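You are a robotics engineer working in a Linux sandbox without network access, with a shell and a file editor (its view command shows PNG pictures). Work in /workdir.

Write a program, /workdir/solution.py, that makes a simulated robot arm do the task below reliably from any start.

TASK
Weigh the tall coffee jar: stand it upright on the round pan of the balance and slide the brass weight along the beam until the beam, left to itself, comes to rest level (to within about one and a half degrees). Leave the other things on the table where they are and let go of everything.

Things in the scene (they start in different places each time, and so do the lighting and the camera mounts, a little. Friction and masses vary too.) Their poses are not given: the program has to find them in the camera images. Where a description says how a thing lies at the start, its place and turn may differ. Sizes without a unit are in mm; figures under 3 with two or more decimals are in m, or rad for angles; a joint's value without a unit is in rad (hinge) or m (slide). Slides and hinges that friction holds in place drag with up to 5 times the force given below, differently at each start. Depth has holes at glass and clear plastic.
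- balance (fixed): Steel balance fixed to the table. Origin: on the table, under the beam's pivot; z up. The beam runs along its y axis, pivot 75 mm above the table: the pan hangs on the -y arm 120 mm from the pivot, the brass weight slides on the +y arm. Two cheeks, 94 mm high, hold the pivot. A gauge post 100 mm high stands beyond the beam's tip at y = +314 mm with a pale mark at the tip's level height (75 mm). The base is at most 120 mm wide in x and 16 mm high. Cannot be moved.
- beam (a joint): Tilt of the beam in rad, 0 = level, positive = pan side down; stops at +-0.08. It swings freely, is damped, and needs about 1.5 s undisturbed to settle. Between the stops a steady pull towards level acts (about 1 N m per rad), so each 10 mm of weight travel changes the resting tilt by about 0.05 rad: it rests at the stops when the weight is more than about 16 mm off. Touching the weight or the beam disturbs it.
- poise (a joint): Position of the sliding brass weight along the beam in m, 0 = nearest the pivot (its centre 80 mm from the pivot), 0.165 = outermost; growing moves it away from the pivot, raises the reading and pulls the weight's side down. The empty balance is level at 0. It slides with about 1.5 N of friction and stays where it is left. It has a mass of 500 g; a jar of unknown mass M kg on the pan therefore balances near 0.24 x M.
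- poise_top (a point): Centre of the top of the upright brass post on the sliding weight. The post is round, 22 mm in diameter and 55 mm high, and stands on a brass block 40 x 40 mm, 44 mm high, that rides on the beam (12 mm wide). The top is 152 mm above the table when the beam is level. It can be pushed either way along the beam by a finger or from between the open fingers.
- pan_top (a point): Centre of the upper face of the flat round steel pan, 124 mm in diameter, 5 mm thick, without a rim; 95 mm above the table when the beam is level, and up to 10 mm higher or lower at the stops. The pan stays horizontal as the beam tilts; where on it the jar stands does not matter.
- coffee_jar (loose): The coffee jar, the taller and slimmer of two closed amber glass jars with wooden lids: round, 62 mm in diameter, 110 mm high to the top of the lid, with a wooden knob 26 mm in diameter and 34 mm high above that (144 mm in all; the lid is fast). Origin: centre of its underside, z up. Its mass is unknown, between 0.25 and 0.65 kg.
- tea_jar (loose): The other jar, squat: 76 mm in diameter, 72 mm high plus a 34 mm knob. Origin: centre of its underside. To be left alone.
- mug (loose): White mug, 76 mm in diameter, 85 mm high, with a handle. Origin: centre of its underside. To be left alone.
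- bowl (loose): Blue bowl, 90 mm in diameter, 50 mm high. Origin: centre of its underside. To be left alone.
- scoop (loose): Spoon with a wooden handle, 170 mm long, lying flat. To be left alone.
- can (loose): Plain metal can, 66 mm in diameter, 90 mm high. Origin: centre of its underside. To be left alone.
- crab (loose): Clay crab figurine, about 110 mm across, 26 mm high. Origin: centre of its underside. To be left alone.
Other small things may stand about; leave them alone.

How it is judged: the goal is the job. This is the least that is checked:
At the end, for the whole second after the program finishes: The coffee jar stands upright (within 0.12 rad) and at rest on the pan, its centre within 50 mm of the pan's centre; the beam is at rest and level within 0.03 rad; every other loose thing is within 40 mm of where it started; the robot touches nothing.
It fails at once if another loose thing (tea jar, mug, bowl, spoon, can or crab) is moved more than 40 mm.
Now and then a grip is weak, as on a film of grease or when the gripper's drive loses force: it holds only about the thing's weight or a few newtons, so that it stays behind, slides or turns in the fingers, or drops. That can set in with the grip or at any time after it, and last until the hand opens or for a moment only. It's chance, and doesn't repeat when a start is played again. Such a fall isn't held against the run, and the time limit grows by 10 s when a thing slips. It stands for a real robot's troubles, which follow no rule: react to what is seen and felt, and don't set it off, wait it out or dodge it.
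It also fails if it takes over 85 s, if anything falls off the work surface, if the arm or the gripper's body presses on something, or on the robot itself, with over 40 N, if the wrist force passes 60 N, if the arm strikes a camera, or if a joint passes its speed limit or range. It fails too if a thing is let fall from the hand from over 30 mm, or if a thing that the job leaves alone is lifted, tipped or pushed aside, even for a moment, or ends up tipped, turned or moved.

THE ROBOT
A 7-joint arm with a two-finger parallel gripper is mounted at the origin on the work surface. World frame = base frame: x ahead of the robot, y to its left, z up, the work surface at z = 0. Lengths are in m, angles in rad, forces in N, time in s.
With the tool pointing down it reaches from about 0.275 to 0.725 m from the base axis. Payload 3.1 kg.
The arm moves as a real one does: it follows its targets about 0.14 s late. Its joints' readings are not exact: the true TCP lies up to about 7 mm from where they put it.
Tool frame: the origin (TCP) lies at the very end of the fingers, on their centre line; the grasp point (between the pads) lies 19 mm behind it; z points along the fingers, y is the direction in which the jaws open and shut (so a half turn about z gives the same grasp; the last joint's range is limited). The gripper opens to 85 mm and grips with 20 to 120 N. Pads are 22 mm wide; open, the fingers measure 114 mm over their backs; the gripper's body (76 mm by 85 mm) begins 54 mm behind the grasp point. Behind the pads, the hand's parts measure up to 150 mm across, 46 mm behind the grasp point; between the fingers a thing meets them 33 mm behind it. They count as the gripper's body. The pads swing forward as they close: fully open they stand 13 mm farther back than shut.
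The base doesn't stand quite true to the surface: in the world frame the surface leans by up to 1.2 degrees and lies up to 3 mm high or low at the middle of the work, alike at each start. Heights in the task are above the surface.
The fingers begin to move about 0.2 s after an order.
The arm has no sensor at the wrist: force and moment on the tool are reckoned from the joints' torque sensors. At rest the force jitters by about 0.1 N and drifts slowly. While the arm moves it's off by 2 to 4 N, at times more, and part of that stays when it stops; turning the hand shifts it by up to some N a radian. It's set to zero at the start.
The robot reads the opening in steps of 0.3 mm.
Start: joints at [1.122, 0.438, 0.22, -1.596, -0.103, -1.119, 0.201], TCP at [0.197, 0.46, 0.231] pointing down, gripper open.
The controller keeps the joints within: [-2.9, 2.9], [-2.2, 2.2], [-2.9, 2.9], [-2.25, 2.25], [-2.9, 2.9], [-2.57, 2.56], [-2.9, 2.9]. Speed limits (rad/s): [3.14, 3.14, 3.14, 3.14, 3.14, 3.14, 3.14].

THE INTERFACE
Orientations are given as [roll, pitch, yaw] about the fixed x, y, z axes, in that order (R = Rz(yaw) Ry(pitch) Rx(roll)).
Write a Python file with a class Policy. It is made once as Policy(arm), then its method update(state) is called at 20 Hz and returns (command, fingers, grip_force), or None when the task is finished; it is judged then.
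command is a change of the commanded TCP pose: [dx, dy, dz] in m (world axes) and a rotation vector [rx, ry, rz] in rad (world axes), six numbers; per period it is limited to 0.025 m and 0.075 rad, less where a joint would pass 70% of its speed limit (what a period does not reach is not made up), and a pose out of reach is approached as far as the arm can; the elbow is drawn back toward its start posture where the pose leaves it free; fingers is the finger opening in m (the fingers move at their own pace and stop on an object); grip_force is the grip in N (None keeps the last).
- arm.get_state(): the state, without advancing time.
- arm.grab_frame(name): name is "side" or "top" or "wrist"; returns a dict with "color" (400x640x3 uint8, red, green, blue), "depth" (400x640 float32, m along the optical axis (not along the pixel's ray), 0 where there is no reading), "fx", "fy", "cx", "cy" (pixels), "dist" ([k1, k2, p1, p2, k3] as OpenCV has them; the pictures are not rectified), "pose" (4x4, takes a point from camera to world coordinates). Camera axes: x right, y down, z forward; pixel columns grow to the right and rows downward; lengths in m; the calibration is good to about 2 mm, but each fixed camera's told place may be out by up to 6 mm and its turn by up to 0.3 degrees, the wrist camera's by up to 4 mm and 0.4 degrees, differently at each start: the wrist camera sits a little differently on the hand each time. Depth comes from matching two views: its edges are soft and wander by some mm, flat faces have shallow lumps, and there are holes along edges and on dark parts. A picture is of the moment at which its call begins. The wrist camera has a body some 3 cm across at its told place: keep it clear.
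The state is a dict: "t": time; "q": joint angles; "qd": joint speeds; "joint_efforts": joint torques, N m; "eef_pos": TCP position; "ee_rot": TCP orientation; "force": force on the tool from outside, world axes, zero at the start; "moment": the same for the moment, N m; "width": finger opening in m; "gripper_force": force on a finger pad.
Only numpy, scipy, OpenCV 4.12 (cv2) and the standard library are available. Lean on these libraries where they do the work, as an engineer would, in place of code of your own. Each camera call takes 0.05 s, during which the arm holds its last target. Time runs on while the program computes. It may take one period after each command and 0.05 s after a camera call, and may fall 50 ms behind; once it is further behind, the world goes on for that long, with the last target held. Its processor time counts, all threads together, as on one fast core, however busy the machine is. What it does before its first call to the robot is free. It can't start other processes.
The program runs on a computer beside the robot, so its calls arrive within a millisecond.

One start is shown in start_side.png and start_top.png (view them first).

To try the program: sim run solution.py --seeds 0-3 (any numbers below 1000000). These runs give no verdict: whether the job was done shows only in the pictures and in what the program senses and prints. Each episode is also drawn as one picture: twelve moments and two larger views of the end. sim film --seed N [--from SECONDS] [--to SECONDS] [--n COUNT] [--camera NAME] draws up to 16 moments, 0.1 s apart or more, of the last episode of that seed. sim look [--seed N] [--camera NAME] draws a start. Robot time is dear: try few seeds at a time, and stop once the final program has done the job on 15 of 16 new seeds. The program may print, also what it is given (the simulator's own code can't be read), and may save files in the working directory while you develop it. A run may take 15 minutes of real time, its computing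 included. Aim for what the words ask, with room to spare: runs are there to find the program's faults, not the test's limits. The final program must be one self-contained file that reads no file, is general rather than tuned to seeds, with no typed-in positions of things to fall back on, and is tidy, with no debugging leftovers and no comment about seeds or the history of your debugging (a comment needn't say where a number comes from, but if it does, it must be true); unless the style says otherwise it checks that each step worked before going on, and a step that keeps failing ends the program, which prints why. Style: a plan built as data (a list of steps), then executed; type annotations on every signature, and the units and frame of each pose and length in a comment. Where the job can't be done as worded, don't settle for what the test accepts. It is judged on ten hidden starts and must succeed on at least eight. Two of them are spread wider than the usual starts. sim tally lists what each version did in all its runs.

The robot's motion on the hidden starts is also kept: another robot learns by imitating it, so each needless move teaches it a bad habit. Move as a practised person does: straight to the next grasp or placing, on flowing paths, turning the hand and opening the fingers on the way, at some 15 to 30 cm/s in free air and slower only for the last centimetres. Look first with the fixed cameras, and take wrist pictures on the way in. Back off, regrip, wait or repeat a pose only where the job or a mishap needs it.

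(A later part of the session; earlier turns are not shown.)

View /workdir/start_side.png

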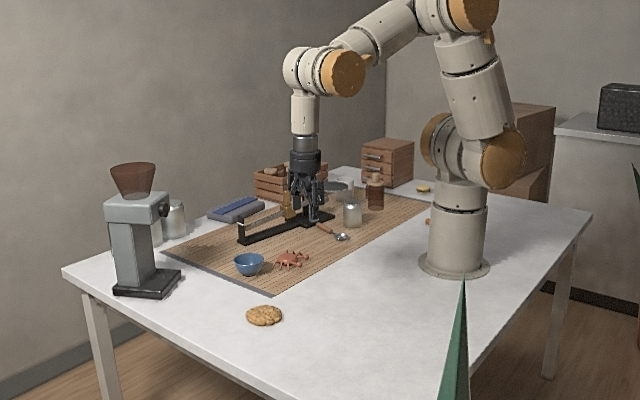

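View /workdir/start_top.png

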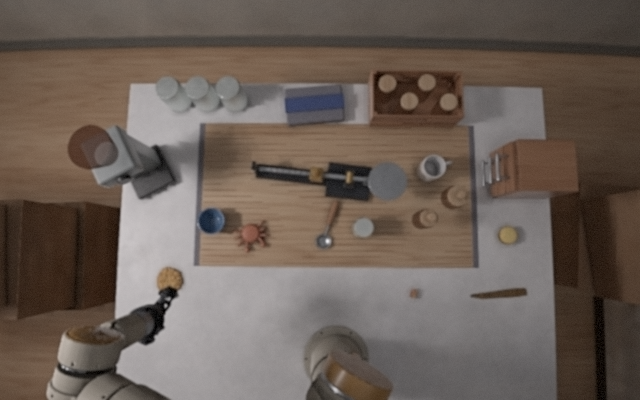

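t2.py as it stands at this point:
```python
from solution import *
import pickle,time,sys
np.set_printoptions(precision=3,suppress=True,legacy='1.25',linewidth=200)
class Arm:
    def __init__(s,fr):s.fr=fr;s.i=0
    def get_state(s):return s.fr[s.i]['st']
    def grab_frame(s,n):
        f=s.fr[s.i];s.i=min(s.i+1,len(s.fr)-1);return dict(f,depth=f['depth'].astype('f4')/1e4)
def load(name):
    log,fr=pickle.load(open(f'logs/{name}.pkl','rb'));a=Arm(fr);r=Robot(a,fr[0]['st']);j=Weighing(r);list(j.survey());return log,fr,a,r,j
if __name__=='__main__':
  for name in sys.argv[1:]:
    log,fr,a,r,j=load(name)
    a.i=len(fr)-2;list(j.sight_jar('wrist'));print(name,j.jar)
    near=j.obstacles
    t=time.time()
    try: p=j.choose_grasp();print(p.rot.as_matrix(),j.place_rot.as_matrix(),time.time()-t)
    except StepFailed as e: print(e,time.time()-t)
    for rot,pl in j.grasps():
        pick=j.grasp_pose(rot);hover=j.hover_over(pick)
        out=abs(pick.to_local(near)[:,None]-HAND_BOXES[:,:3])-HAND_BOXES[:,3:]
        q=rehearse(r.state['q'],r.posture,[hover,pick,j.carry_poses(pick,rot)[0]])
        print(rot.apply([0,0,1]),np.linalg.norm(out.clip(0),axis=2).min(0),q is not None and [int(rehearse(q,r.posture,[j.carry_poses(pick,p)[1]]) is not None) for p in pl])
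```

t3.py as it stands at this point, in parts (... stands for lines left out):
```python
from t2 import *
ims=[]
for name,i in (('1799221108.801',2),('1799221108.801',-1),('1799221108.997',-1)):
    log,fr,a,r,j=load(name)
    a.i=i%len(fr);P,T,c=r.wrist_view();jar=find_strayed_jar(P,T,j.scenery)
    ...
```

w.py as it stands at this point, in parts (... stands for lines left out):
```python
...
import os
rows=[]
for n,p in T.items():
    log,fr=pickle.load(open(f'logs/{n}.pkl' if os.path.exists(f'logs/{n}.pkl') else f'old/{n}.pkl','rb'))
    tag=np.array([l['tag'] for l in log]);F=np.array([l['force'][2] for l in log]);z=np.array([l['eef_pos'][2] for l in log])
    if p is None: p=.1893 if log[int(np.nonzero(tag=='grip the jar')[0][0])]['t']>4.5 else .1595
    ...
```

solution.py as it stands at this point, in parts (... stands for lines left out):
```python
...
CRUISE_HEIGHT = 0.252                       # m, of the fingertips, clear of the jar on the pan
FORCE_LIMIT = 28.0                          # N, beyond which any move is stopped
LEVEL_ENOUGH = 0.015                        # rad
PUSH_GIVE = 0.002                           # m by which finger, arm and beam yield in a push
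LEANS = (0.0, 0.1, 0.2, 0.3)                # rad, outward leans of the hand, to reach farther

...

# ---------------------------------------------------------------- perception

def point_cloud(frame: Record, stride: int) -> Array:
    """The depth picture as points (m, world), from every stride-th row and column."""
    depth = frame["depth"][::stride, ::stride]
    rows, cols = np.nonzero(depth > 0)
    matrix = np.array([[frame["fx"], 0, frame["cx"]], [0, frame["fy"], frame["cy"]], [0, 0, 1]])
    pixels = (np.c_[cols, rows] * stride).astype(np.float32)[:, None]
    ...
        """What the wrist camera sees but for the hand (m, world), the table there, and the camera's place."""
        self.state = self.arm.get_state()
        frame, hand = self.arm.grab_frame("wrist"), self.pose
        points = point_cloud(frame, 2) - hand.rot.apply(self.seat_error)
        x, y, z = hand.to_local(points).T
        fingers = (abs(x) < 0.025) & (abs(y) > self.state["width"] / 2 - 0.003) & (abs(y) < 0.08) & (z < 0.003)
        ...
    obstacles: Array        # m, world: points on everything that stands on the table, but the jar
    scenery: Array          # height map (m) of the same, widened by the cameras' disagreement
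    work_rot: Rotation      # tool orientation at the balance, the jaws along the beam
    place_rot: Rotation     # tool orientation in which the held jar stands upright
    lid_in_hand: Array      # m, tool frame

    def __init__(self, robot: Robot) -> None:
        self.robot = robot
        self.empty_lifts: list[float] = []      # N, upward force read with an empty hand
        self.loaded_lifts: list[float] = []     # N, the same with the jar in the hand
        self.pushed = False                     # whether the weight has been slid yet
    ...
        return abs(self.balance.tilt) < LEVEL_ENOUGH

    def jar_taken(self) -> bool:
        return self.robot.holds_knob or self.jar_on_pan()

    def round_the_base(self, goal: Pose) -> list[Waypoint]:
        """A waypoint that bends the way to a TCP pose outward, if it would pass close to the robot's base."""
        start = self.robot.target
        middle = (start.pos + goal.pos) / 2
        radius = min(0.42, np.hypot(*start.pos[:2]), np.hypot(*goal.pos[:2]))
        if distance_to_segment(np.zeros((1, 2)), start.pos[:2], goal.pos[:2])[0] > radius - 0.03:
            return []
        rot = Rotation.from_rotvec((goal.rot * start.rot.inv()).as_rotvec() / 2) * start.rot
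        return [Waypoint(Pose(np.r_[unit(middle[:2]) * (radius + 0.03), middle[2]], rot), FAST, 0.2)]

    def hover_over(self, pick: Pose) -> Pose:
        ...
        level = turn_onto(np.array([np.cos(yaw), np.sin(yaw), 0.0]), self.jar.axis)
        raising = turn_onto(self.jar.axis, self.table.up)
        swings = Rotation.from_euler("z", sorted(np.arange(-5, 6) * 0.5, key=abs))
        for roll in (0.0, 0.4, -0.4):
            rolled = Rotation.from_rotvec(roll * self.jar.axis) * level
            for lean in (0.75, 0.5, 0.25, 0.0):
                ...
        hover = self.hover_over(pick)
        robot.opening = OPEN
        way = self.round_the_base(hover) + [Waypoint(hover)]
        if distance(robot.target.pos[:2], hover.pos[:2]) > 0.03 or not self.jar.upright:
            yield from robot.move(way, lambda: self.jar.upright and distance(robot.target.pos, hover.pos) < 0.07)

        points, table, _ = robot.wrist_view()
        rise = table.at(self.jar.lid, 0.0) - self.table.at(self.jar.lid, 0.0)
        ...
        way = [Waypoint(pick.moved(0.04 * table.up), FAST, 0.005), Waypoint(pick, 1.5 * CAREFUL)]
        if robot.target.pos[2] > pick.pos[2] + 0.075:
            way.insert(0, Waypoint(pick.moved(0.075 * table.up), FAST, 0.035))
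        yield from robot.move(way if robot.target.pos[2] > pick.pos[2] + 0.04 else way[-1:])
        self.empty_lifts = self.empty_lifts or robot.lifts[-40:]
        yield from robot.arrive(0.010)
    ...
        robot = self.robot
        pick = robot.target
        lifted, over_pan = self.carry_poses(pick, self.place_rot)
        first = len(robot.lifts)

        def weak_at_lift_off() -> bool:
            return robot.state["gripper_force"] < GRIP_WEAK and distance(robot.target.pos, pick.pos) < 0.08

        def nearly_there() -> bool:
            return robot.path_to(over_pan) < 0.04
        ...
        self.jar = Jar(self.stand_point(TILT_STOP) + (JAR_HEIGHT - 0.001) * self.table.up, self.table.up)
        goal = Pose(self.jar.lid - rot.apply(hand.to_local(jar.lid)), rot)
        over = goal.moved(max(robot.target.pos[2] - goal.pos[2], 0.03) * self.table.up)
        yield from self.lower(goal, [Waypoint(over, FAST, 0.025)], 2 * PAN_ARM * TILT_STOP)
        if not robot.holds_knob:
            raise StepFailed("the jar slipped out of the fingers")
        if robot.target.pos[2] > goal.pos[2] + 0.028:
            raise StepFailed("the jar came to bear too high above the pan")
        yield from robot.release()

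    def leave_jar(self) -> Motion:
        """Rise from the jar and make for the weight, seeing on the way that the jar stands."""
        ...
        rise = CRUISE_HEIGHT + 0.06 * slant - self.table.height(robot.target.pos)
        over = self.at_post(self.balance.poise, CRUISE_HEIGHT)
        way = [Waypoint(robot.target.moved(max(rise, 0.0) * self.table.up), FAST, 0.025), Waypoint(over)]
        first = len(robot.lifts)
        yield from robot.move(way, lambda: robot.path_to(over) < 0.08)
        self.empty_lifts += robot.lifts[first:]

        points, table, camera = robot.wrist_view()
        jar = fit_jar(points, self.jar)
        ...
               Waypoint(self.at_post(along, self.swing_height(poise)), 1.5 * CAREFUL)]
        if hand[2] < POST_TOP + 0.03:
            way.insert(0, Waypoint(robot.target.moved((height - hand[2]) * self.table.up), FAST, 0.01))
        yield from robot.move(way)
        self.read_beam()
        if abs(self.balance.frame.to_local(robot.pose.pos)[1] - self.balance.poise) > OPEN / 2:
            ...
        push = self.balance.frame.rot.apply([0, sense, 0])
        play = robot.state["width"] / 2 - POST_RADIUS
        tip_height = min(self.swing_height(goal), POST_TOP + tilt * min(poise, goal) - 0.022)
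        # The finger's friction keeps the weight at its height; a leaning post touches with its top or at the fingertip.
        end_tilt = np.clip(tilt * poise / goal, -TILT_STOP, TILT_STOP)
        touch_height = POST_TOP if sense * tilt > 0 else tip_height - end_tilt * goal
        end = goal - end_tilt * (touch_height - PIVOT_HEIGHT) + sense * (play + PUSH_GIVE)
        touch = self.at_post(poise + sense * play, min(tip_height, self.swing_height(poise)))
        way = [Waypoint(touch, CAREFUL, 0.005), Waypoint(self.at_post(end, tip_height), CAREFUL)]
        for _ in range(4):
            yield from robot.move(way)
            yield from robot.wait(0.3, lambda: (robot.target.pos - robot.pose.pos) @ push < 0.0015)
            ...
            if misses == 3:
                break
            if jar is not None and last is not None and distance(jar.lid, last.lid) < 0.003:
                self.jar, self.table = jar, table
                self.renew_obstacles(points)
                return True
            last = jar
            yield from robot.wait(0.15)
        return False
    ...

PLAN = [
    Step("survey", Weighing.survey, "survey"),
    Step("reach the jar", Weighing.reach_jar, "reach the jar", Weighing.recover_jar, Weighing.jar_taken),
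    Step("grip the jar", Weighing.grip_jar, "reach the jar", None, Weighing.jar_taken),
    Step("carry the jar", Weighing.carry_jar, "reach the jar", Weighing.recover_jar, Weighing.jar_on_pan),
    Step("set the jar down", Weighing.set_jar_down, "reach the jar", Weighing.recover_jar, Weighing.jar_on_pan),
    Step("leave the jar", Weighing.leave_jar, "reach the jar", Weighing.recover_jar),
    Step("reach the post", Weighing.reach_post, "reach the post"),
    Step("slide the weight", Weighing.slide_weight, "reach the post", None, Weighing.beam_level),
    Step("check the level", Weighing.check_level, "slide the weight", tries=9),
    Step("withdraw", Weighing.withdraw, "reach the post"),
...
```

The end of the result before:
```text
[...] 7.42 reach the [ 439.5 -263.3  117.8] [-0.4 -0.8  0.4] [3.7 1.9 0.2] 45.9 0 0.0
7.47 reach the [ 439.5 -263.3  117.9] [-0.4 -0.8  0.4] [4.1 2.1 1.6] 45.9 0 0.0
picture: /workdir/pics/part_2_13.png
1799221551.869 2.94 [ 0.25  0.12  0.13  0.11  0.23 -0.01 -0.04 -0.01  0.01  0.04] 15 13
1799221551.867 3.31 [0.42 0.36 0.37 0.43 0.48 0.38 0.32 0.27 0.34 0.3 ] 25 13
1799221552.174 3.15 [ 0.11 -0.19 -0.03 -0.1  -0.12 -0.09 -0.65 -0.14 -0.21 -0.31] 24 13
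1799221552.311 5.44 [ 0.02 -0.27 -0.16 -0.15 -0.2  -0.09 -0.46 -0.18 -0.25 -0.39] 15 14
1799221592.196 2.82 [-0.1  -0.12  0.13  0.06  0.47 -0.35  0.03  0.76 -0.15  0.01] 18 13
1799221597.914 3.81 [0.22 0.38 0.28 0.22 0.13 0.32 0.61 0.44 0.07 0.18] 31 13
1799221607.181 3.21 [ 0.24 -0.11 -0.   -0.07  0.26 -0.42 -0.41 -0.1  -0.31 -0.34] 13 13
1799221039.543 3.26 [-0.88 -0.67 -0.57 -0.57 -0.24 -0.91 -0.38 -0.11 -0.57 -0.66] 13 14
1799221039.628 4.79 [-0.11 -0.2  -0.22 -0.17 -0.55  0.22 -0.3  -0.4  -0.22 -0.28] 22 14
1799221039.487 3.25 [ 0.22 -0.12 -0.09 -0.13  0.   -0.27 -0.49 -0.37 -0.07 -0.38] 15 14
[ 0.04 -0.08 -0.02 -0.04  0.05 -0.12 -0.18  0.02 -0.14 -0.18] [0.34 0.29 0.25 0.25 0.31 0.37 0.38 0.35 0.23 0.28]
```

View /workdir/pics/part_2_13.png

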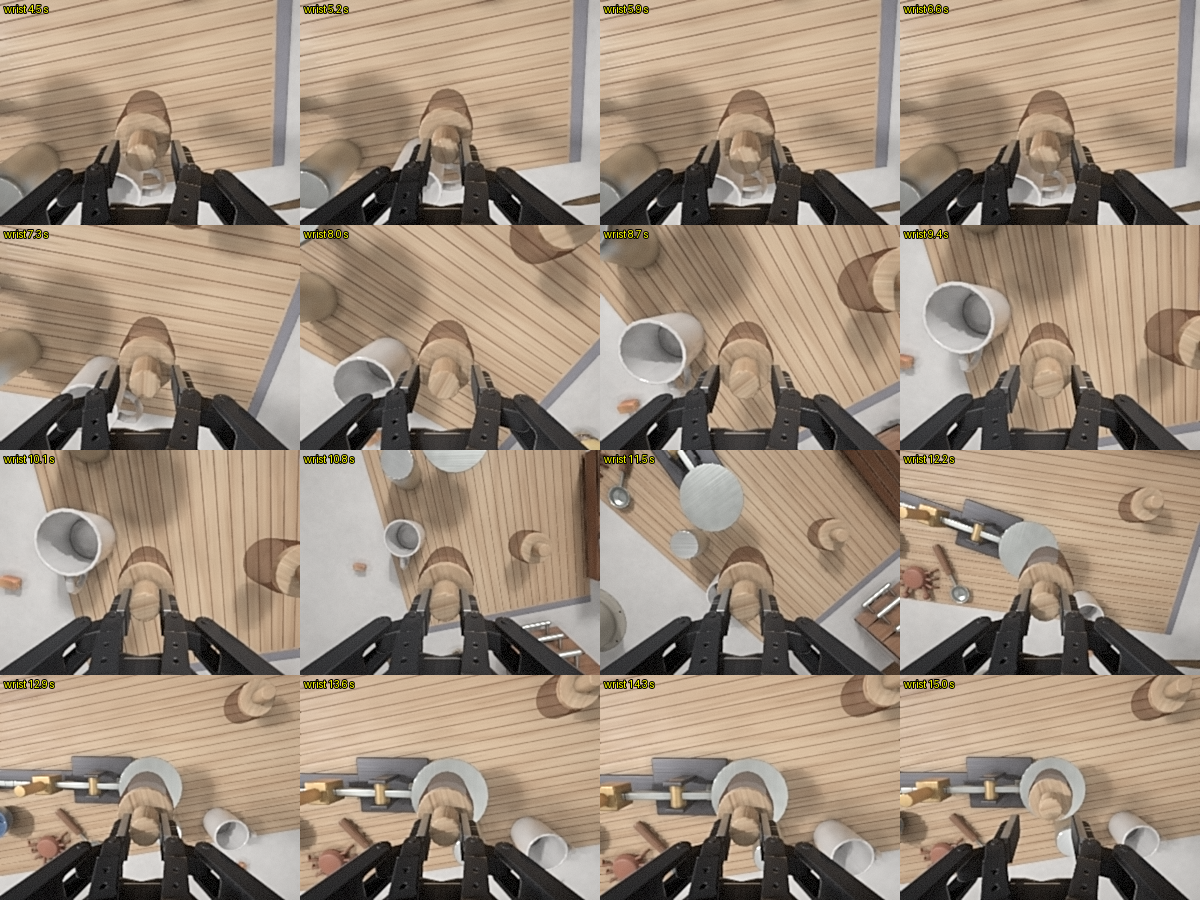

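```bash
cd /workdir; python3 - <<'E'
s=open('solution.py').read()
def rep(a,b):
    global s
    assert s.count(a)==1,(s.count(a),a)
    s=s.replace(a,b)
rep("PUSH_GIVE = 0.002 ","PUSH_GIVE = 0.001 ")
rep('''        # The finger's friction keeps the weight at its height; a leaning post touches with its top or at the fingertip.
        end_tilt = np.clip(tilt * poise / goal, -TILT_STOP, TILT_STOP)
        touch_height = POST_TOP if sense * tilt > 0 else tip_height - end_tilt * goal
        end = goal - end_tilt * (''','''        # The finger's friction keeps the beam at about its tilt; a leaning post touches with its top or at the fingertip.
        touch_height = POST_TOP if sense * tilt > 0 else tip_height - tilt * goal
        end = goal - tilt * (''')
rep('''        yield from self.lower(goal, [Waypoint(over, FAST, 0.025)], 2 * PAN_ARM * TILT_STOP)
''','''        first = len(robot.lifts)
        yield from self.lower(goal, [Waypoint(over, FAST, 0.025)], 2 * PAN_ARM * TILT_STOP)
''')
rep('''            raise StepFailed("the jar came to bear too high above the pan")
''','''            raise StepFailed("the jar came to bear too high above the pan")
        self.loaded_lifts += robot.lifts[first:first + 12]      # before the jar can have met the pan
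''')
rep('''        yield from robot.move(way)
        self.read_beam()
        if abs(''','''        first = len(robot.lifts)
        yield from robot.move(way)
        self.empty_lifts += robot.lifts[first:]
        self.read_beam()
        if abs(''')
rep('''        return self.robot.holds_knob or self.jar_on_pan()
''','''        return self.robot.holds_knob or self.jar_on_pan()

    def jar_reached(self) -> bool:
        """Whether the fingers are still round the knob as they were meant to be, or the jar is taken."""
        if self.place_rot is None:
            return False
        hand = self.robot.pose
        astride = distance(self.grasp_pose(hand.rot).pos, hand.pos) < 0.006
        stands_up = (self.place_rot * hand.rot.inv()).apply(self.jar.axis)[2] > np.cos(0.1)
        return (astride and stands_up) or self.jar_taken()
''')
rep('''    place_rot: Rotation     # tool orientation in which the held jar stands upright
''','')
rep('''        self.empty_lifts: list[float] = [] ''','''        self.place_rot: Rotation | None = None  # tool orientation in which the held jar stands upright
        self.empty_lifts: list[float] = [] ''')
rep('"reach the jar", Weighing.recover_jar, Weighing.jar_taken),\n    Step("grip the jar", Weighing.grip_jar, "reach the jar", None,','"reach the jar", Weighing.recover_jar, Weighing.jar_reached),\n    Step("grip the jar", Weighing.grip_jar, "reach the jar", Weighing.recover_jar,')
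rep('''        if distance(robot.target.pos[:2], hover.pos[:2]) > 0.03 or not self.jar.upright:
            yield from robot.move(way, lambda: self.jar.upright and distance(robot.target.pos, hover.pos) < 0.07)
''','''        low = robot.target.pos[2] < hover.pos[2] - 0.035
        if low:
            way.insert(0, Waypoint(robot.target.moved((hover.pos[2] - robot.target.pos[2]) * self.table.up), FAST, 0.02))

        def close_above() -> bool:
            return self.jar.upright and robot.path_to(hover) < 0.07 and robot.target.pos[2] > pick.pos[2] + 0.04

        yield from robot.move(way, close_above)
''')
rep('''        low = robot.target.pos[2] < hover.pos[2] - 0.035
        if low:
''','''        if robot.target.pos[2] < hover.pos[2] - 0.02:
''')
rep("yield from robot.move(way if robot.target.pos[2] > pick.pos[2] + 0.04 else way[-1:])","yield from robot.move(way)")
rep('''                self.jar, self.table = jar, table
                self.renew_obstacles(points)
''','''                self.jar, self.table = jar, table
                if not jar.upright:
                    self.renew_obstacles(points)
''')
rep('''def point_cloud(frame: Record, stride: int) -> Array:
    """The depth picture as points (m, world), from every stride-th row and column."""
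    depth = frame["depth"][::stride, ::stride]
''','''def point_cloud(frame: Record, stride: int, largest_jump: float | None = None) -> Array:
    """The depth picture as points (m, world), from every stride-th row and column.

    With largest_jump (m), the smeared pixels along higher steps in depth are left out.
    """
    depth = frame["depth"]
    if largest_jump is not None:
        window = np.ones((3, 3))
        jump = cv2.dilate(depth, window) - cv2.erode(np.where(depth > 0, depth, np.float32(np.inf)), window)
        depth = np.where(jump < largest_jump, depth, 0)
    depth = depth[::stride, ::stride]
''')
rep("points = point_cloud(frame, 2) - hand","points = point_cloud(frame, 2, 0.03) - hand")
open('solution.py','w').write(s)
E
cat > t4.py <<'E'
from t2 import *
import solution,glob
pc=solution.point_cloud
for n in sorted(glob.glob('logs/*.pkl'))[:8]:
    log,fr,a,r,j=load(n[5:-4]);out=[]
    for i,f in enumerate(fr):
        if f['tag'] in('leave the jar','reach the post','withdraw','reach the jar','set the jar down'):
            v=[]
            for jump in(None,.03):
                solution.point_cloud=lambda f,s,_=None:pc(f,s,jump)
                a.i=i;P,T,c=r.wrist_view()
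                if 'reach the jar'==f['tag']:x=fit_jar(P,replace(j.jar,lid=T.at(j.jar.lid,.11)));v.append(x.lid)
                elif 'set' in f['tag']:x=fit_jar(P,Jar(r.pose.to_world([0,0,.006]),T.up));v.append(x.lid)
                else:
                    b=read_balance(P,T,c,j.balance.frame)
                    if 'leave' in f['tag']:b=centred_on_pivot(b,P)
                    v.append(np.array([b.tilt,b.poise]))
            out.append((v[1]-v[0])*1e3)
    solution.point_cloud=pc
    print(*[o.round(1) for o in out])
E
python3 t4.py; OMP_NUM_THREADS=1 python3 - <<'E'
import os,shutil
for n in('1799221338.955','1799221108.997','1799221108.801'):shutil.copy(f'old/{n}.pkl','logs/')
E
python3 t2.py 1799221338.955 1799221108.997 1799221108.801 | grep -A5 Jar | cut -c1-150
```

```text
[-0.   0.2 -0.1] [ 0.1 -0.   0. ] [ 0.  -0.2] [-0.1 -0.1] [-0.1 -0. ]
[ 0.2  0.1 -0.1] [ 0.1 -0.2  0.1] [-0.  0.] [0. 0.] [-0.  0.]
[ 0.  -0.1  0.1] [ 0.1  0.1 -0.1] [ 0.  -0.1] [ 0.2 -0. ] [-0.2 -0.4]
[0.  0.1 0. ] [ 0.1 -0.2  0. ] [-0.  -0.3] [-0.1  0. ] [0.2 0.1]
[-0. -0. -0.] [ 0.1 -0.2  0. ] [-0.1 -0.3] [-0.1  0.1] [-0.2  0. ]
[0. 0. 0.] [-0.   0.1  0. ] [-0. -0.  0.] [-0.1 -0.2] [ 0. -0.] [-0.2  0.4]
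[ 0.2 -0.1 -0. ] [ 0.  -0.1 -0. ] [ 0.1 -0.2] [ 0. -0.] [ 0.1 -0. ]
[-0.2 -0.1  0.1] [ 0.1  0.  -0. ] [-0.1 -0.8] [ 0.1 -0. ] [ 0.1 -0.3]
1799221338.955 Jar(lid=array([ 0.553, -0.012,  0.029]), axis=array([ 0.902,  0.431, -0.032]))
the jar cannot be grasped where it is 0.38080406188964844
[-0.636 -0.304 -0.71 ] [0.    0.001 0.    0.    0.    0.    0.08 ] False
[-0.636 -0.304 -0.71 ] [0.    0.001 0.    0.    0.055 0.    0.08 ] False
[-0.458 -0.218 -0.862] [0.    0.001 0.    0.    0.    0.    0.124] False
[-0.458 -0.218 -0.862] [0.    0.001 0.    0.    0.079 0.    0.124] False
--
1799221108.997 Jar(lid=array([ 0.452, -0.021,  0.031]), axis=array([-0.273,  0.962,  0.008]))
[[ 0.273 -0.962 -0.002]
 [-0.962 -0.273  0.008]
 [-0.008  0.    -1.   ]] [[-0.003 -0.32   0.948]
 [ 0.023  0.947  0.32 ]
 [-1.     0.022  0.004]] 0.2270042896270752
--
1799221108.801 Jar(lid=array([ 0.571, -0.364,  0.03 ]), axis=array([-0.077, -0.997, -0.013]))
[[-0.119  0.918  0.379]
 [ 0.884 -0.076  0.462]
 [ 0.453  0.389 -0.802]] [[-0.18   0.941  0.286]
 [ 0.452  0.337 -0.826]
 [-0.874 -0.019 -0.486]] 0.5585830211639404
```

```bash
cd /workdir; cat > t5.py <<'E'
from t2 import *
log,fr,a,r,j=load('1799221338.955');a.i=len(fr)-2;list(j.sight_jar('wrist'))
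for k,(rot,pl) in enumerate(j.grasps()):
    if k in(6,22):
        pick=j.grasp_pose(rot);L=pick.to_local(j.obstacles);out=np.linalg.norm((abs(L[:,None]-HAND_BOXES[:,:3])-HAND_BOXES[:,3:]).clip(0),axis=2)
        print(k,out.min(0))
        for b in(0,2):
            m=out[:,b]<.002;print(b,m.sum(),np.c_[L[m],j.table.height(j.obstacles[m])][:8]*1e3)
E
python3 t5.py
```

```text
6 [0.004 0.009 0.    0.009 0.003 0.058 0.165]
0 0 []
2 23 [[ 23.184  70.292 -70.983  90.654]
 [ 23.658  66.542 -72.216  91.847]
 [ 22.085  68.331 -73.532  93.196]
 [ 21.731  69.246 -71.325  91.002]
 [ 20.026  71.125 -73.055  92.768]
 [ 23.46   63.936 -72.174  91.783]
 [ 21.886  65.739 -73.488  93.131]
 [ 21.21   66.874 -72.215  91.876]]
22 [0.    0.019 0.013 0.04  0.01  0.06  0.167]
0 12 [[ 13.762 -28.515  -9.312  17.038]
 [ 12.372 -26.876  -8.464  16.928]
 [ 12.104 -30.138  -9.712  16.777]
 [ 10.537 -27.939  -9.386  17.369]
 [ 10.539 -32.086  -9.82   16.116]
 [  8.873 -29.561  -9.786  17.108]
 [ 10.085 -37.744  -6.533  10.853]
 [  7.084 -30.787 -10.561  17.349]]
2 0 []
```

```bash
cd /workdir; sed -i 's/for roll in (0.0, 0.4, -0.4):/for roll in (0.0, 0.2, -0.2, 0.4, -0.4):/' solution.py
cat > drop2.py <<'E'
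def _hook(s,st,r):
    if _tag[0]=='grip the jar' and not hasattr(s,'t0'): s.t0=st['t']+.4; s.d=-.1 if int(st['t']*20)%2 else .25; print('drop',s.d)
    if hasattr(s,'t0') and s.d<st['t']-s.t0<s.d+.45: return r[0],(.0265 if st['t']-s.t0<s.d+.4 else 0),r[2]
    return r
Policy.hook=_hook
E
cat solution.py wrap.py drop2.py > devdrop.py; sim run devdrop.py --seeds 16-19 | grep -v drawn; sed -n '/^class Weighing/,$p' solution.py; awk 'length>120' solution.py
```

```text
seed 16: ran (30.59 s, 0.24 s of it while the program computed)
  peaks (forces smoothed over 0.04 s; joint_speed as a share of its limit): {'wrist_N': 17.28, 'joint_speed': 0.31}
  printed:
        0.0-  4.6 reach the jar tilt -0.0605 poise 0.1129
    drop 0.25
        5.0-  6.0 carry the jar tilt -0.0605 poise 0.1129
    carry the jar: the jar slipped out of the fingers; going on from 'reach the jar'.
        8.5- 11.8 reach the jar tilt -0.0605 poise 0.1129
       12.2- 16.5 carry the jar tilt -0.0605 poise 0.1129
       18.0- 21.2 leave the jar tilt -0.0605 poise 0.1129
    leave the jar: the jar does not stand on the pan; going on from 'reach the jar'.
       22.9- 23.3 leave the jar tilt +0.0821 poise 0.1158
       23.3- 24.9 reach the post tilt +0.0802 poise 0.1169
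       24.9- 25.9 slide the weight tilt +0.0793 poise 0.1477
       25.9- 26.6 check the level tilt +0.0434 poise 0.1492
    check the level: the beam rests at +0.043 rad; going on from 'slide the weight'.
       26.6- 27.5 slide the weight tilt +0.0267 poise 0.1566
       27.5- 28.3 check the level tilt +0.0043 poise 0.1565
       28.3- 29.2 withdraw tilt +0.0039 poise 0.1561
    The beam rests at +0.004 rad; the jar weighs about 0.32 kg.
    felt 1.7226172855332966 3.1920090994094723 89
    log 1799221807.810
seed 17: ran (21.09 s, 0.09 s of it while the program computed)
  peaks (forces smoothed over 0.04 s; joint_speed as a share of its limit): {'wrist_N': 25.98, 'joint_speed': 0.23}
  printed:
        0.0-  4.3 reach the jar tilt -0.0293 poise 0.0900
    drop 0.25
        4.7-  4.8 carry the jar tilt -0.0293 poise 0.0900
    carry the jar: the hand met something; going on from 'reach the jar'.
        4.8-  6.4 carry the jar tilt -0.0293 poise 0.0900
    carry the jar: the grip went weak, so the jar was put back; going on from 'reach the jar'.
        6.6-  7.5 reach the jar tilt -0.0293 poise 0.0900
        7.9-  9.6 carry the jar tilt -0.0293 poise 0.0900
       11.2- 12.2 leave the jar tilt +0.0829 poise 0.0893
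       12.2- 13.5 reach the post tilt +0.0819 poise 0.0911
       13.5- 15.6 slide the weight tilt +0.0751 poise 0.1979
       15.6- 16.3 check the level tilt +0.0203 poise 0.1972
    check the level: the beam rests at +0.020 rad; going on from 'slide the weight'.
       16.3- 17.8 slide the weight tilt +0.0060 poise 0.2005
       17.8- 18.8 check the level tilt +0.0054 poise 0.2009
       18.8- 19.7 withdraw tilt +0.0053 poise 0.2001
    The beam rests at +0.005 rad; the jar weighs about 0.50 kg.
    felt 4.803931943453792 4.917119221851581 37
    log 1799221807.710
seed 18: ran (18.8 s, 0.1 s of it while the program computed)
  peaks (forces smoothed over 0.04 s; joint_speed as a share of its limit): {'wrist_N': 24.38, 'joint_speed': 0.23}
  printed:
        0.0-  4.5 reach the jar tilt -0.0630 poise 0.1210
    drop -0.1
        5.0-  5.8 carry the jar tilt -0.0630 poise 0.1210
    carry the jar: the grip went weak, so the jar was put back; going on from 'reach the jar'.
        6.5-  8.3 carry the jar tilt -0.0630 poise 0.1210
        9.9- 10.9 leave the jar tilt +0.0812 poise 0.1164
       10.9- 12.2 reach the post tilt +0.0806 poise 0.1195
       12.2- 13.5 slide the weight tilt +0.0736 poise 0.1689
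       13.5- 14.4 check the level tilt +0.0212 poise 0.1686
    check the level: the beam rests at +0.021 rad; going on from 'slide the weight'.
       14.4- 15.8 slide the weight tilt -0.0006 poise 0.1737
       15.8- 16.5 check the level tilt -0.0061 poise 0.1741
       16.5- 17.4 withdraw tilt -0.0066 poise 0.1737
    The beam rests at -0.007 rad; the jar weighs about 0.38 kg.
    felt 3.6433947024214186 3.6519275665437076 40
    log 1799221807.906
seed 19: stopped at 5.70 s: the force at the wrist passed 60 N (5.7 s, 0.12 s of it while the program computed)
  peaks (forces smoothed over 0.04 s; joint_speed as a share of its limit): {'wrist_N': 65.23, 'joint_speed': 0.2}
  printed:
        0.0-  4.4 reach the jar tilt -0.0554 poise 0.1195
    drop 0.25
        4.8-  5.0 carry the jar tilt -0.0554 poise 0.1195
    carry the jar: the hand met something; going on from 'reach the jar'.
        5.0-  5.7 carry the jar tilt -0.0554 poise 0.1195
4 run
class Weighing:
    """What is known of the scene, and the steps that act on it."""

    table: Table
    balance: Balance
    jar: Jar
    obstacles: Array        # m, world: points on everything that stands on the table, but the jar
    scenery: Array          # height map (m) of the same, widened by the cameras' disagreement
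    work_rot: Rotation      # tool orientation at the balance, the jaws along the beam
    lid_in_hand: Array      # m, tool frame

    def __init__(self, robot: Robot) -> None:
        self.robot = robot
        self.place_rot: Rotation | None = None  # tool orientation in which the held jar stands upright
        self.empty_lifts: list[float] = []      # N, upward force read with an empty hand
        self.loaded_lifts: list[float] = []     # N, the same with the jar in the hand
        self.pushed = False                     # whether the weight has been slid yet

    # Places and conditions.

    def pan_centre(self, tilt: float) -> Array:
        """Centre of the pan's upper face (m, world) at a tilt (rad)."""
        return self.table.at(self.balance.frame.to_world([0, -PAN_ARM, PAN_TOP]), PAN_TOP - PAN_ARM * tilt)

    def stand_point(self, tilt: float) -> Array:
        """Where the jar is stood (m, world): the pan's centre, or a little nearer if that is a long reach."""
        centre = self.pan_centre(tilt)
        outward = np.r_[centre[:2], 0]
        return centre - unit(outward) * np.clip(np.linalg.norm(outward) - 0.70, 0, 0.012)

    def at_post(self, along: float, tip_height: float) -> Pose:
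        """TCP pose with the fingers astride the beam's line, at y = along and z = tip_height (m, balance)."""
        return hand_at(self.balance.frame.to_world([0, along, tip_height + PAD_SETBACK]), self.work_rot)

    @staticmethod
    def swing_height(poise: float) -> float:
        """Fingertip height (m) that clears the block, and the palm the post, at any tilt (poise: m from pivot)."""
        return BLOCK_TOP + TILT_STOP * poise + 0.008

    def jar_on_pan(self) -> bool:
        offset = self.jar.bottom - self.pan_centre(0.0)
        return (self.jar.upright and not self.robot.holds_knob
                and np.hypot(*offset[:2]) < 0.035 and abs(offset[2]) < 0.02)

    def beam_level(self) -> bool:
        return abs(self.balance.tilt) < LEVEL_ENOUGH

    def jar_taken(self) -> bool:
        return self.robot.holds_knob or self.jar_on_pan()

    def jar_reached(self) -> bool:
        """Whether the fingers are still round the knob as they were meant to be, or the jar is taken."""
        if self.place_rot is None:
            return False
        hand = self.robot.pose
        astride = distance(self.grasp_pose(hand.rot).pos, hand.pos) < 0.006
        stands_up = (self.place_rot * hand.rot.inv()).apply(self.jar.axis)[2] > np.cos(0.1)
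        return (astride and stands_up) or self.jar_taken()

    def round_the_base(self, goal: Pose) -> list[Waypoint]:
        """A waypoint that bends the way to a TCP pose outward, if it would pass close to the robot's base."""
        start = self.robot.target
        middle = (start.pos + goal.pos) / 2
        radius = min(0.42, np.hypot(*start.pos[:2]), np.hypot(*goal.pos[:2]))
        if distance_to_segment(np.zeros((1, 2)), start.pos[:2], goal.pos[:2])[0] > radius - 0.03:
            return []
        rot = Rotation.from_rotvec((goal.rot * start.rot.inv()).as_rotvec() / 2) * start.rot
        return [Waypoint(Pose(np.r_[unit(middle[:2]) * (radius + 0.03), middle[2]], rot), FAST, 0.2)]

    def hover_over(self, pick: Pose) -> Pose:
        """The TCP pose from which the hand comes down to a grasp."""
        return Pose(self.table.at(pick.pos, max(0.21, self.table.height(pick.pos) + 0.07)), pick.rot)

    def carry_poses(self, pick: Pose, place_rot: Rotation) -> tuple[Pose, Pose]:
        """TCP poses over the grasp and over the pan, between which the jar passes above everything."""
        stand = self.stand_point(0.0)
        half_width = JAR_RADIUS + 0.015 if self.jar.upright else JAR_HEIGHT + 0.04
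        below = self.obstacles[distance_to_segment(self.obstacles[:, :2], pick.pos[:2], stand[:2]) < half_width]
        highest = np.clip(self.table.height(below).max(initial=0.0), PAN_TOP + PAN_ARM * TILT_STOP, 0.16)
        height = highest + CARRY_CLEARANCE + JAR_HEIGHT + GRASP_ABOVE_LID
        lift = height if self.jar.upright else height - 0.05
        return (hand_at(self.table.at(pick.to_world([0, 0, -PAD_SETBACK]), lift), pick.rot),
                hand_at(self.table.at(stand, height), place_rot))

    def grasps(self) -> Iterator[tuple[Rotation, list[Rotation]]]:
        """Tool orientations for taking the knob, each with those for standing the jar up; the handiest first."""
        if self.jar.upright:
            camera_side = self.work_rot.apply([1, 0, 0])
            yaw, work_lean = np.arctan2(camera_side[1], camera_side[0]), np.arcsin(camera_side[2])
            for turn in (0.0, -0.4, 0.4, -0.8, 0.8, -1.2, 1.2, 1.6):
                for lean in sorted(LEANS, key=lambda value: abs(value - work_lean)):
                    yield hand_down(yaw + turn, lean), [hand_down(yaw, lean)]
            return
        yaw = np.arctan2(self.jar.axis[1], self.jar.axis[0])
        level = turn_onto(np.array([np.cos(yaw), np.sin(yaw), 0.0]), self.jar.axis)
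        raising = turn_onto(self.jar.axis, self.table.up)
        swings = Rotation.from_euler("z", sorted(np.arange(-5, 6) * 0.5, key=abs))
        for roll in (0.0, 0.2, -0.2, 0.4, -0.4):
            rolled = Rotation.from_rotvec(roll * self.jar.axis) * level
            for lean in (0.75, 0.5, 0.25, 0.0):
                for rot in (rolled * hand_down(yaw, -lean), rolled * hand_down(yaw + np.pi, lean)):
                    yield rot, list(swings * (raising * rot))

    def grasp_pose(self, rot: Rotation) -> Pose:
        """The TCP pose that takes the knob; less deep if the jar is lying, to stay clear of the table."""
        return hand_at(self.jar.grasp_point - rot.apply([0, 0, 0.0 if self.jar.upright else 0.010]), rot)

    def choose_grasp(self) -> Pose:
        """The first grasp (TCP pose) that has room and from which the arm can bring the jar to the pan."""
        robot = self.robot
        near = self.obstacles[np.linalg.norm(self.obstacles[:, :2] - self.jar.lid[:2], axis=1) < 0.45]
        for least, most in ((0.012, np.inf), (0.002, 0.012)):   # m of room round the hand
            for rot, place_rots in self.grasps():
                pick = self.grasp_pose(rot)
                if not least <= hand_clearance(pick, near) < most:
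                    continue
                hover, lifted = self.hover_over(pick), self.carry_poses(pick, rot)[0]
                way = [w.pose for w in self.round_the_base(hover)] + [hover, pick, lifted]
                joints = rehearse(np.array(robot.state["q"]), robot.posture, way)
                for place_rot in place_rots if joints is not None else []:
                    over_pan = self.carry_poses(pick, place_rot)[1]
                    standing = hand_at(self.stand_point(TILT_STOP) + (JAR_HEIGHT + GRASP_ABOVE_LID) * self.table.up,
                                       place_rot)
                    if (rehearse(joints, robot.posture, [over_pan, standing]) is not None
                            and hand_clearance(standing, self.obstacles) > 0.015):
                        self.place_rot = place_rot
                        return pick
        raise StepFailed("the jar cannot be grasped where it is")

    def lower(self, goal: Pose, lead_in: list[Waypoint], slow_for: float) -> Motion:
        """Lower the jar to a TCP pose, gently for the last stretch (m), and stop once it is borne firmly."""
        robot = self.robot
        borne = np.mean(self.empty_lifts) + 7.0
        last = [Waypoint(goal, TOUCH)]
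        if robot.target.pos[2] > goal.pos[2] + slow_for:
            last.insert(0, Waypoint(goal.moved(slow_for * self.table.up), CAREFUL))
        if (yield from robot.move(lead_in + last, lambda: robot.state["force"][2] > borne or not robot.holds_knob)):
            yield from robot.stop()

    def read_beam(self) -> None:
        self.balance = read_balance(*self.robot.wrist_view(), self.balance.frame)

    # Steps.

    def survey(self) -> Motion:
        """Find the balance and the jar from above, and check how the wrist camera sits."""
        robot = self.robot
        robot.seat_error = camera_seat_error(robot.pose.to_local(point_cloud(robot.arm.grab_frame("wrist"), 1)))
        points = point_cloud(robot.arm.grab_frame("top"), 1)
        self.table = fit_table(points, (0.012, 0.006, 0.004, 0.003))
        points = points[(self.table.height(points) > -0.02) & (points[:, 0] > 0.15)]
        heights = height_map(points, self.table)
        self.balance = find_balance(points, heights, self.table)
        self.jar = find_standing_jar(heights, self.table)

        points = points[np.linalg.norm(points[:, :2] - self.jar.lid[:2], axis=1) > JAR_RADIUS + 0.012]
        points = points[(self.table.height(points) > 0.01) & ((self.table.height(points) < 0.2) | (points[:, 0] > 0.4))]
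        self.obstacles = points
        self.scenery = cv2.dilate(height_map(points, self.table), np.ones((9, 9)))

        across = self.balance.frame.rot.apply([1, 0, 0])
        across *= np.sign(across[:2] @ self.balance.frame.pos[:2])
        for lean in LEANS:
            self.work_rot = hand_down(np.arctan2(across[1], across[0]), lean)
            over_pan = hand_at(self.table.at(self.stand_point(0.0), 0.27), self.work_rot)
            tour = [over_pan, self.at_post(POISE_INNER, 0.24), self.at_post(POISE_OUTER, 0.2)]
            if rehearse(robot.posture, robot.posture, tour) is not None:
                break
        yield from ()   # looking needs no motion

    def reach_jar(self) -> Motion:
        """Bring the open fingers round the knob, correcting the aim with a wrist picture on the way."""
        robot = self.robot
        pick = self.choose_grasp()
        hover = self.hover_over(pick)
        robot.opening = OPEN
        way = self.round_the_base(hover) + [Waypoint(hover)]
        if robot.target.pos[2] < hover.pos[2] - 0.02:
            way.insert(0, Waypoint(robot.target.moved((hover.pos[2] - robot.target.pos[2]) * self.table.up), FAST, 0.02))

        def close_above() -> bool:
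            return self.jar.upright and robot.path_to(hover) < 0.07 and robot.target.pos[2] > pick.pos[2] + 0.04

        yield from robot.move(way, close_above)

        points, table, _ = robot.wrist_view()
        rise = table.at(self.jar.lid, 0.0) - self.table.at(self.jar.lid, 0.0)
        jar = fit_jar(points, replace(self.jar, lid=self.jar.lid + rise))
        if jar is None or jar.upright != self.jar.upright:
            raise StepFailed("the jar is not where it was seen")
< truncated 34 characters >acles + rise
        self.table = table
        rot = pick.rot if jar.upright else turn_onto(self.jar.axis, jar.axis) * pick.rot
        self.jar = replace(jar, axis=table.up) if jar.upright else jar

        pick = self.grasp_pose(rot)
        way = [Waypoint(pick.moved(0.04 * table.up), FAST, 0.005), Waypoint(pick, 1.5 * CAREFUL)]
        if robot.target.pos[2] > pick.pos[2] + 0.075:
            way.insert(0, Waypoint(pick.moved(0.075 * table.up), FAST, 0.035))
        yield from robot.move(way)
        self.empty_lifts = self.empty_lifts or robot.lifts[-40:]
        yield from robot.arrive(0.010)

    def grip_jar(self) -> Motion:
        robot = self.robot
        robot.opening, robot.grip = 0.0, GRIP_UPRIGHT if self.jar.upright else GRIP_LYING
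        firm = yield from robot.wait(1.0, lambda: robot.state["gripper_force"] > 0.8 * robot.grip)
        if not (firm and robot.holds_knob):
            yield from robot.release()
            raise StepFailed("the fingers have no firm hold of the knob")
        self.lid_in_hand = robot.pose.to_local(self.jar.lid)

    def carry_jar(self) -> Motion:
        """Lift the jar and carry it to the pan, feeling its weight and the grip on the way."""
        robot = self.robot
        pick = robot.target
        lifted, over_pan = self.carry_poses(pick, self.place_rot)
        first = len(robot.lifts)

        def weak_at_lift_off() -> bool:
            return robot.state["gripper_force"] < GRIP_WEAK and distance(robot.target.pos, pick.pos) < 0.08

        def nearly_there() -> bool:
            return robot.path_to(over_pan) < 0.04

        way = [Waypoint(lifted, FAST, 0.05), Waypoint(over_pan, FAST if self.jar.upright else 0.18)]
        yield from robot.move(way, lambda: not robot.holds_knob or weak_at_lift_off() or nearly_there())
        if not robot.holds_knob:
            raise StepFailed("the jar slipped out of the fingers")
        if not nearly_there():
            yield from robot.stop()
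            yield from self.lower(pick, [], KNOB_HEIGHT - 0.006)
            yield from robot.wait(0.15)
            yield from robot.release()
            raise StepFailed("the grip went weak, so the jar was put back")
        self.loaded_lifts += robot.lifts[first + 9:]     # from when the jar has surely left the table

    def set_jar_down(self) -> Motion:
        """See how the jar hangs, lower it with the pan to the beam's stop, and let go."""
        robot = self.robot
        points, self.table, _ = robot.wrist_view()
        hand = robot.pose
        expected = Jar(hand.to_world(self.lid_in_hand), (hand.rot * self.place_rot.inv()).apply(self.table.up))
        jar = fit_jar(points, expected) or expected
        rot = self.place_rot
        if jar.axis @ expected.axis < np.cos(0.08):
            rot = turn_onto(jar.axis, self.table.up) * hand.rot

        self.jar = Jar(self.stand_point(TILT_STOP) + (JAR_HEIGHT - 0.001) * self.table.up, self.table.up)
        goal = Pose(self.jar.lid - rot.apply(hand.to_local(jar.lid)), rot)
        over = goal.moved(max(robot.target.pos[2] - goal.pos[2], 0.03) * self.table.up)
        first = len(robot.lifts)
        yield from self.lower(goal, [Waypoint(over, FAST, 0.025)], 2 * PAN_ARM * TILT_STOP)
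        if not robot.holds_knob:
            raise StepFailed("the jar slipped out of the fingers")
        if robot.target.pos[2] > goal.pos[2] + 0.028:
            raise StepFailed("the jar came to bear too high above the pan")
        self.loaded_lifts += robot.lifts[first:first + 12]      # before the jar can have met the pan
        yield from robot.release()

    def leave_jar(self) -> Motion:
        """Rise from the jar and make for the weight, seeing on the way that the jar stands."""
        robot = self.robot
        robot.opening = OPEN
        slant = np.hypot(*robot.target.rot.apply([0, 0, 1])[:2])
        rise = CRUISE_HEIGHT + 0.06 * slant - self.table.height(robot.target.pos)
        over = self.at_post(self.balance.poise, CRUISE_HEIGHT)
        way = [Waypoint(robot.target.moved(max(rise, 0.0) * self.table.up), FAST, 0.025), Waypoint(over)]
        first = len(robot.lifts)
        yield from robot.move(way, lambda: robot.path_to(over) < 0.08)
        self.empty_lifts += robot.lifts[first:]

        points, table, camera = robot.wrist_view()
        jar = fit_jar(points, self.jar)
        self.jar = jar or self.jar
        if jar is None or not self.jar_on_pan():
            raise StepFailed("the jar does not stand on the pan")
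        self.balance = centred_on_pivot(read_balance(points, table, camera, self.balance.frame), points)

    def reach_post(self) -> Motion:
        """Bring the open fingers down round the weight's post."""
        robot = self.robot
        poise = self.balance.poise
        along = poise - (POST_TOP - PIVOT_HEIGHT) * self.balance.tilt
        hand = self.balance.frame.to_local(robot.target.pos)
        height = max(hand[2], POST_TOP + 0.045)
        way = [Waypoint(self.at_post(along, height), FAST, height - POST_TOP - 0.04),
               Waypoint(self.at_post(along, POST_TOP + 0.025)),
               Waypoint(self.at_post(along, self.swing_height(poise)), 1.5 * CAREFUL)]
        if hand[2] < POST_TOP + 0.03:
            way.insert(0, Waypoint(robot.target.moved((height - hand[2]) * self.table.up), FAST, 0.01))
        first = len(robot.lifts)
        yield from robot.move(way)
        self.empty_lifts += robot.lifts[first:]
        self.read_beam()
        if abs(self.balance.frame.to_local(robot.pose.pos)[1] - self.balance.poise) > OPEN / 2:
            raise StepFailed("the post is not between the fingers")

    def next_poise(self) -> float:
        """Where the weight should go (m from the pivot): by the tilt, or at a stop by the jar's felt weight."""
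        tilt, poise = self.balance.tilt, self.balance.poise
        goal = poise + tilt / TILT_PER_TRAVEL
        if abs(tilt) > TILT_STOP - 0.006:
            goal += np.sign(tilt) * 0.010
            if not self.pushed:
                weight = np.mean(self.empty_lifts) - np.mean(self.loaded_lifts or [0.0])
                felt = POISE_INNER + TRAVEL_PER_NEWTON * np.clip(weight, *JAR_WEIGHTS)
                goal = max(goal, felt) if tilt > 0 else min(goal, felt)
        return float(np.clip(goal, POISE_INNER, POISE_OUTER - 0.002))

    def slide_weight(self) -> Motion:
        """Push the post with the inside of one finger, then centre the hand so that the beam swings free."""
        robot = self.robot
        tilt, poise, goal = self.balance.tilt, self.balance.poise, self.next_poise()
        self.pushed = True
        sense = np.sign(goal - poise)
        push = self.balance.frame.rot.apply([0, sense, 0])
        play = robot.state["width"] / 2 - POST_RADIUS
        tip_height = min(self.swing_height(goal), POST_TOP + tilt * min(poise, goal) - 0.022)
        # The finger's friction keeps the beam at about its tilt; a leaning post touches with its top or at the fingertip.
        touch_height = POST_TOP if sense * tilt > 0 else tip_height - tilt * goal
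        end = goal - tilt * (touch_height - PIVOT_HEIGHT) + sense * (play + PUSH_GIVE)
        touch = self.at_post(poise + sense * play, min(tip_height, self.swing_height(poise)))
        way = [Waypoint(touch, CAREFUL, 0.005), Waypoint(self.at_post(end, tip_height), CAREFUL)]
        for _ in range(4):
            yield from robot.move(way)
            yield from robot.wait(0.3, lambda: (robot.target.pos - robot.pose.pos) @ push < 0.0015)
            self.read_beam()
            short = sense * (goal - self.balance.poise)
            if short < max(0.0015, 0.12 * abs(goal - poise)):
                break
            if short > 0.012:
                raise StepFailed("the weight has not followed the finger")
            way = [Waypoint(robot.target.moved(short * push), TOUCH)]
        yield from robot.move([Waypoint(self.at_post(self.balance.poise, self.swing_height(goal)), CAREFUL)])

    def check_level(self) -> Motion:
        """Watch the free beam until its resting tilt is plain."""
        tilts: list[float] = []
        yield from self.robot.wait(0.2)
        for _ in range(14):
            yield from self.robot.wait(0.15)
            self.read_beam()
            tilts.append(self.balance.tilt)
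            if len(tilts) >= 3 and np.ptp(tilts[-3:]) < 0.005:
                break
        if not self.beam_level():
            raise StepFailed(f"the beam rests at {self.balance.tilt:+.3f} rad")

    def withdraw(self) -> Motion:
        """Lift the hand clear of the post and see that the beam is still level."""
        yield from self.robot.move([Waypoint(self.at_post(self.balance.poise, POST_TOP + 0.045))])
        yield from self.robot.wait(0.2)
        self.read_beam()
        if abs(self.balance.tilt) > LEVEL_ENOUGH + 0.006:
            raise StepFailed(f"the beam has moved to {self.balance.tilt:+.3f} rad")

    # Remedies.

    def renew_obstacles(self, points: Array) -> None:
        """Replace what is known of the knob's surroundings with a fresh view (m, world), table included."""
        knob, places = self.jar.grasp_point[:2], points[:, :2]
        fresh = ((np.linalg.norm(places - knob, axis=1) < 0.12) & (self.table.height(points) < 0.17)
                 & (distance_to_segment(places, self.jar.lid[:2], knob) > KNOB_RADIUS + 0.014)
                 & (distance_to_segment(places, self.jar.bottom[:2], self.jar.lid[:2]) > JAR_RADIUS + 0.01))
        old = np.linalg.norm(self.obstacles[:, :2] - knob, axis=1) > 0.08
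        self.obstacles = np.r_[self.obstacles[old], points[fresh]]

    def sight_jar(self, camera: str) -> Motion:
        """Look for the jar until it is at rest; returns whether it was found."""
        robot = self.robot
        last: Jar | None = None
        misses = 0
        for _ in range(25):
            if camera == "wrist":
                points, table, _ = robot.wrist_view()
            else:
                points = point_cloud(robot.arm.grab_frame(camera), 1)
                table = fit_table(points, (0.012, 0.006, 0.004, 0.003))
            jar = find_strayed_jar(points, table, self.scenery)
            misses += jar is None
            if misses == 3:
                break
            if jar is not None and last is not None and distance(jar.lid, last.lid) < 0.003:
                self.jar, self.table = jar, table
                if not jar.upright:
                    self.renew_obstacles(points)
                return True
            last = jar
            yield from robot.wait(0.15)
        return False

    def recover_jar(self) -> Motion:
        """Find the jar again: from where the hand is, then from higher up, then with the arm out of the way."""
        robot = self.robot
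        if robot.holds_knob:
            return
        robot.opening = OPEN
        yield from robot.stop()
        if (yield from self.sight_jar("wrist")):
            return
        place = robot.target.pos
        risen = Pose(self.table.at(place, max(self.table.height(place) + 0.03, 0.24)), robot.target.rot)
        lookout = Pose(self.table.at(unit(place[:2]) * np.clip(np.hypot(*place[:2]) - 0.03, 0.36, 0.58), 0.33),
                       self.work_rot)
        robot.opening = OPEN_WIDE
        yield from robot.move([Waypoint(risen, FAST, 0.02), Waypoint(lookout)])
        if (yield from self.sight_jar("wrist")):
            return
        aside = robot.home.moved(np.array([0, 0, 0.05]))
        yield from robot.move(self.round_the_base(aside) + [Waypoint(aside)])
        if not (yield from self.sight_jar("top")):
            raise JarLost("the jar is nowhere to be seen")


# ---------------------------------------------------------------- the plan

Action = Callable[[Weighing], Motion]


@dataclass(frozen=True)
class Step:
    name: str
    action: Action
    resume_at: str                                      # the step to go on from if this one fails
    remedy: Action | None = None                        # done before going on from there
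    needless: Callable[[Weighing], bool] | None = None  # the step is skipped while this holds
    tries: int = 4


PLAN = [
    Step("survey", Weighing.survey, "survey"),
    Step("reach the jar", Weighing.reach_jar, "reach the jar", Weighing.recover_jar, Weighing.jar_reached),
    Step("grip the jar", Weighing.grip_jar, "reach the jar", Weighing.recover_jar, Weighing.jar_taken),
    Step("carry the jar", Weighing.carry_jar, "reach the jar", Weighing.recover_jar, Weighing.jar_on_pan),
    Step("set the jar down", Weighing.set_jar_down, "reach the jar", Weighing.recover_jar, Weighing.jar_on_pan),
    Step("leave the jar", Weighing.leave_jar, "reach the jar", Weighing.recover_jar),
    Step("reach the post", Weighing.reach_post, "reach the post"),
    Step("slide the weight", Weighing.slide_weight, "reach the post", None, Weighing.beam_level),
    Step("check the level", Weighing.check_level, "slide the weight", tries=9),
    Step("withdraw", Weighing.withdraw, "reach the post"),
]


def execute(plan: list[Step], job: Weighing) -> Motion:
    """Run the steps in order, going back after a failure, until all are done or one keeps failing."""
    names = [step.name for step in plan]
    failures: Counter[str] = Counter()
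    index, remedy = 0, None
    while index < len(plan):
        step = plan[index]
        try:
            if remedy is not None:
                yield from remedy(job)
            if step.needless is None or not step.needless(job):
                yield from step.action(job)
            index, remedy = index + 1, None
        except StepFailed as reason:
            failures[step.name] += 1
            if failures[step.name] >= step.tries or isinstance(reason, JarLost):
                print(f"Giving up at '{step.name}': {reason}.")
                return
            print(f"{step.name}: {reason}; going on from '{step.resume_at}'.")
            index, remedy = names.index(step.resume_at), step.remedy
    mass = (job.balance.poise + job.balance.tilt / TILT_PER_TRAVEL - POISE_INNER) / TRAVEL_PER_NEWTON / 9.81
    print(f"The beam rests at {job.balance.tilt:+.3f} rad; the jar weighs about {mass:.2f} kg.")


class Policy:
    def __init__(self, arm: Any) -> None:
        cv2.setNumThreads(1)
        self.robot = Robot(arm, arm.get_state())
        self.commands = execute(PLAN, Weighing(self.robot))

    def update(self, state: Record) -> tuple[Array, float, float] | None:
        """The TCP change (m and rad, world), finger opening (m) and grip (N) for this period; None at the end."""
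        self.robot.state = state
        command = next(self.commands, None)
        return None if command is None else (command, self.robot.opening, self.robot.grip)
            way.insert(0, Waypoint(robot.target.moved((hover.pos[2] - robot.target.pos[2]) * self.table.up), FAST, 0.02))
        # The finger's friction keeps the beam at about its tilt; a leaning post touches with its top or at the fingertip.
```

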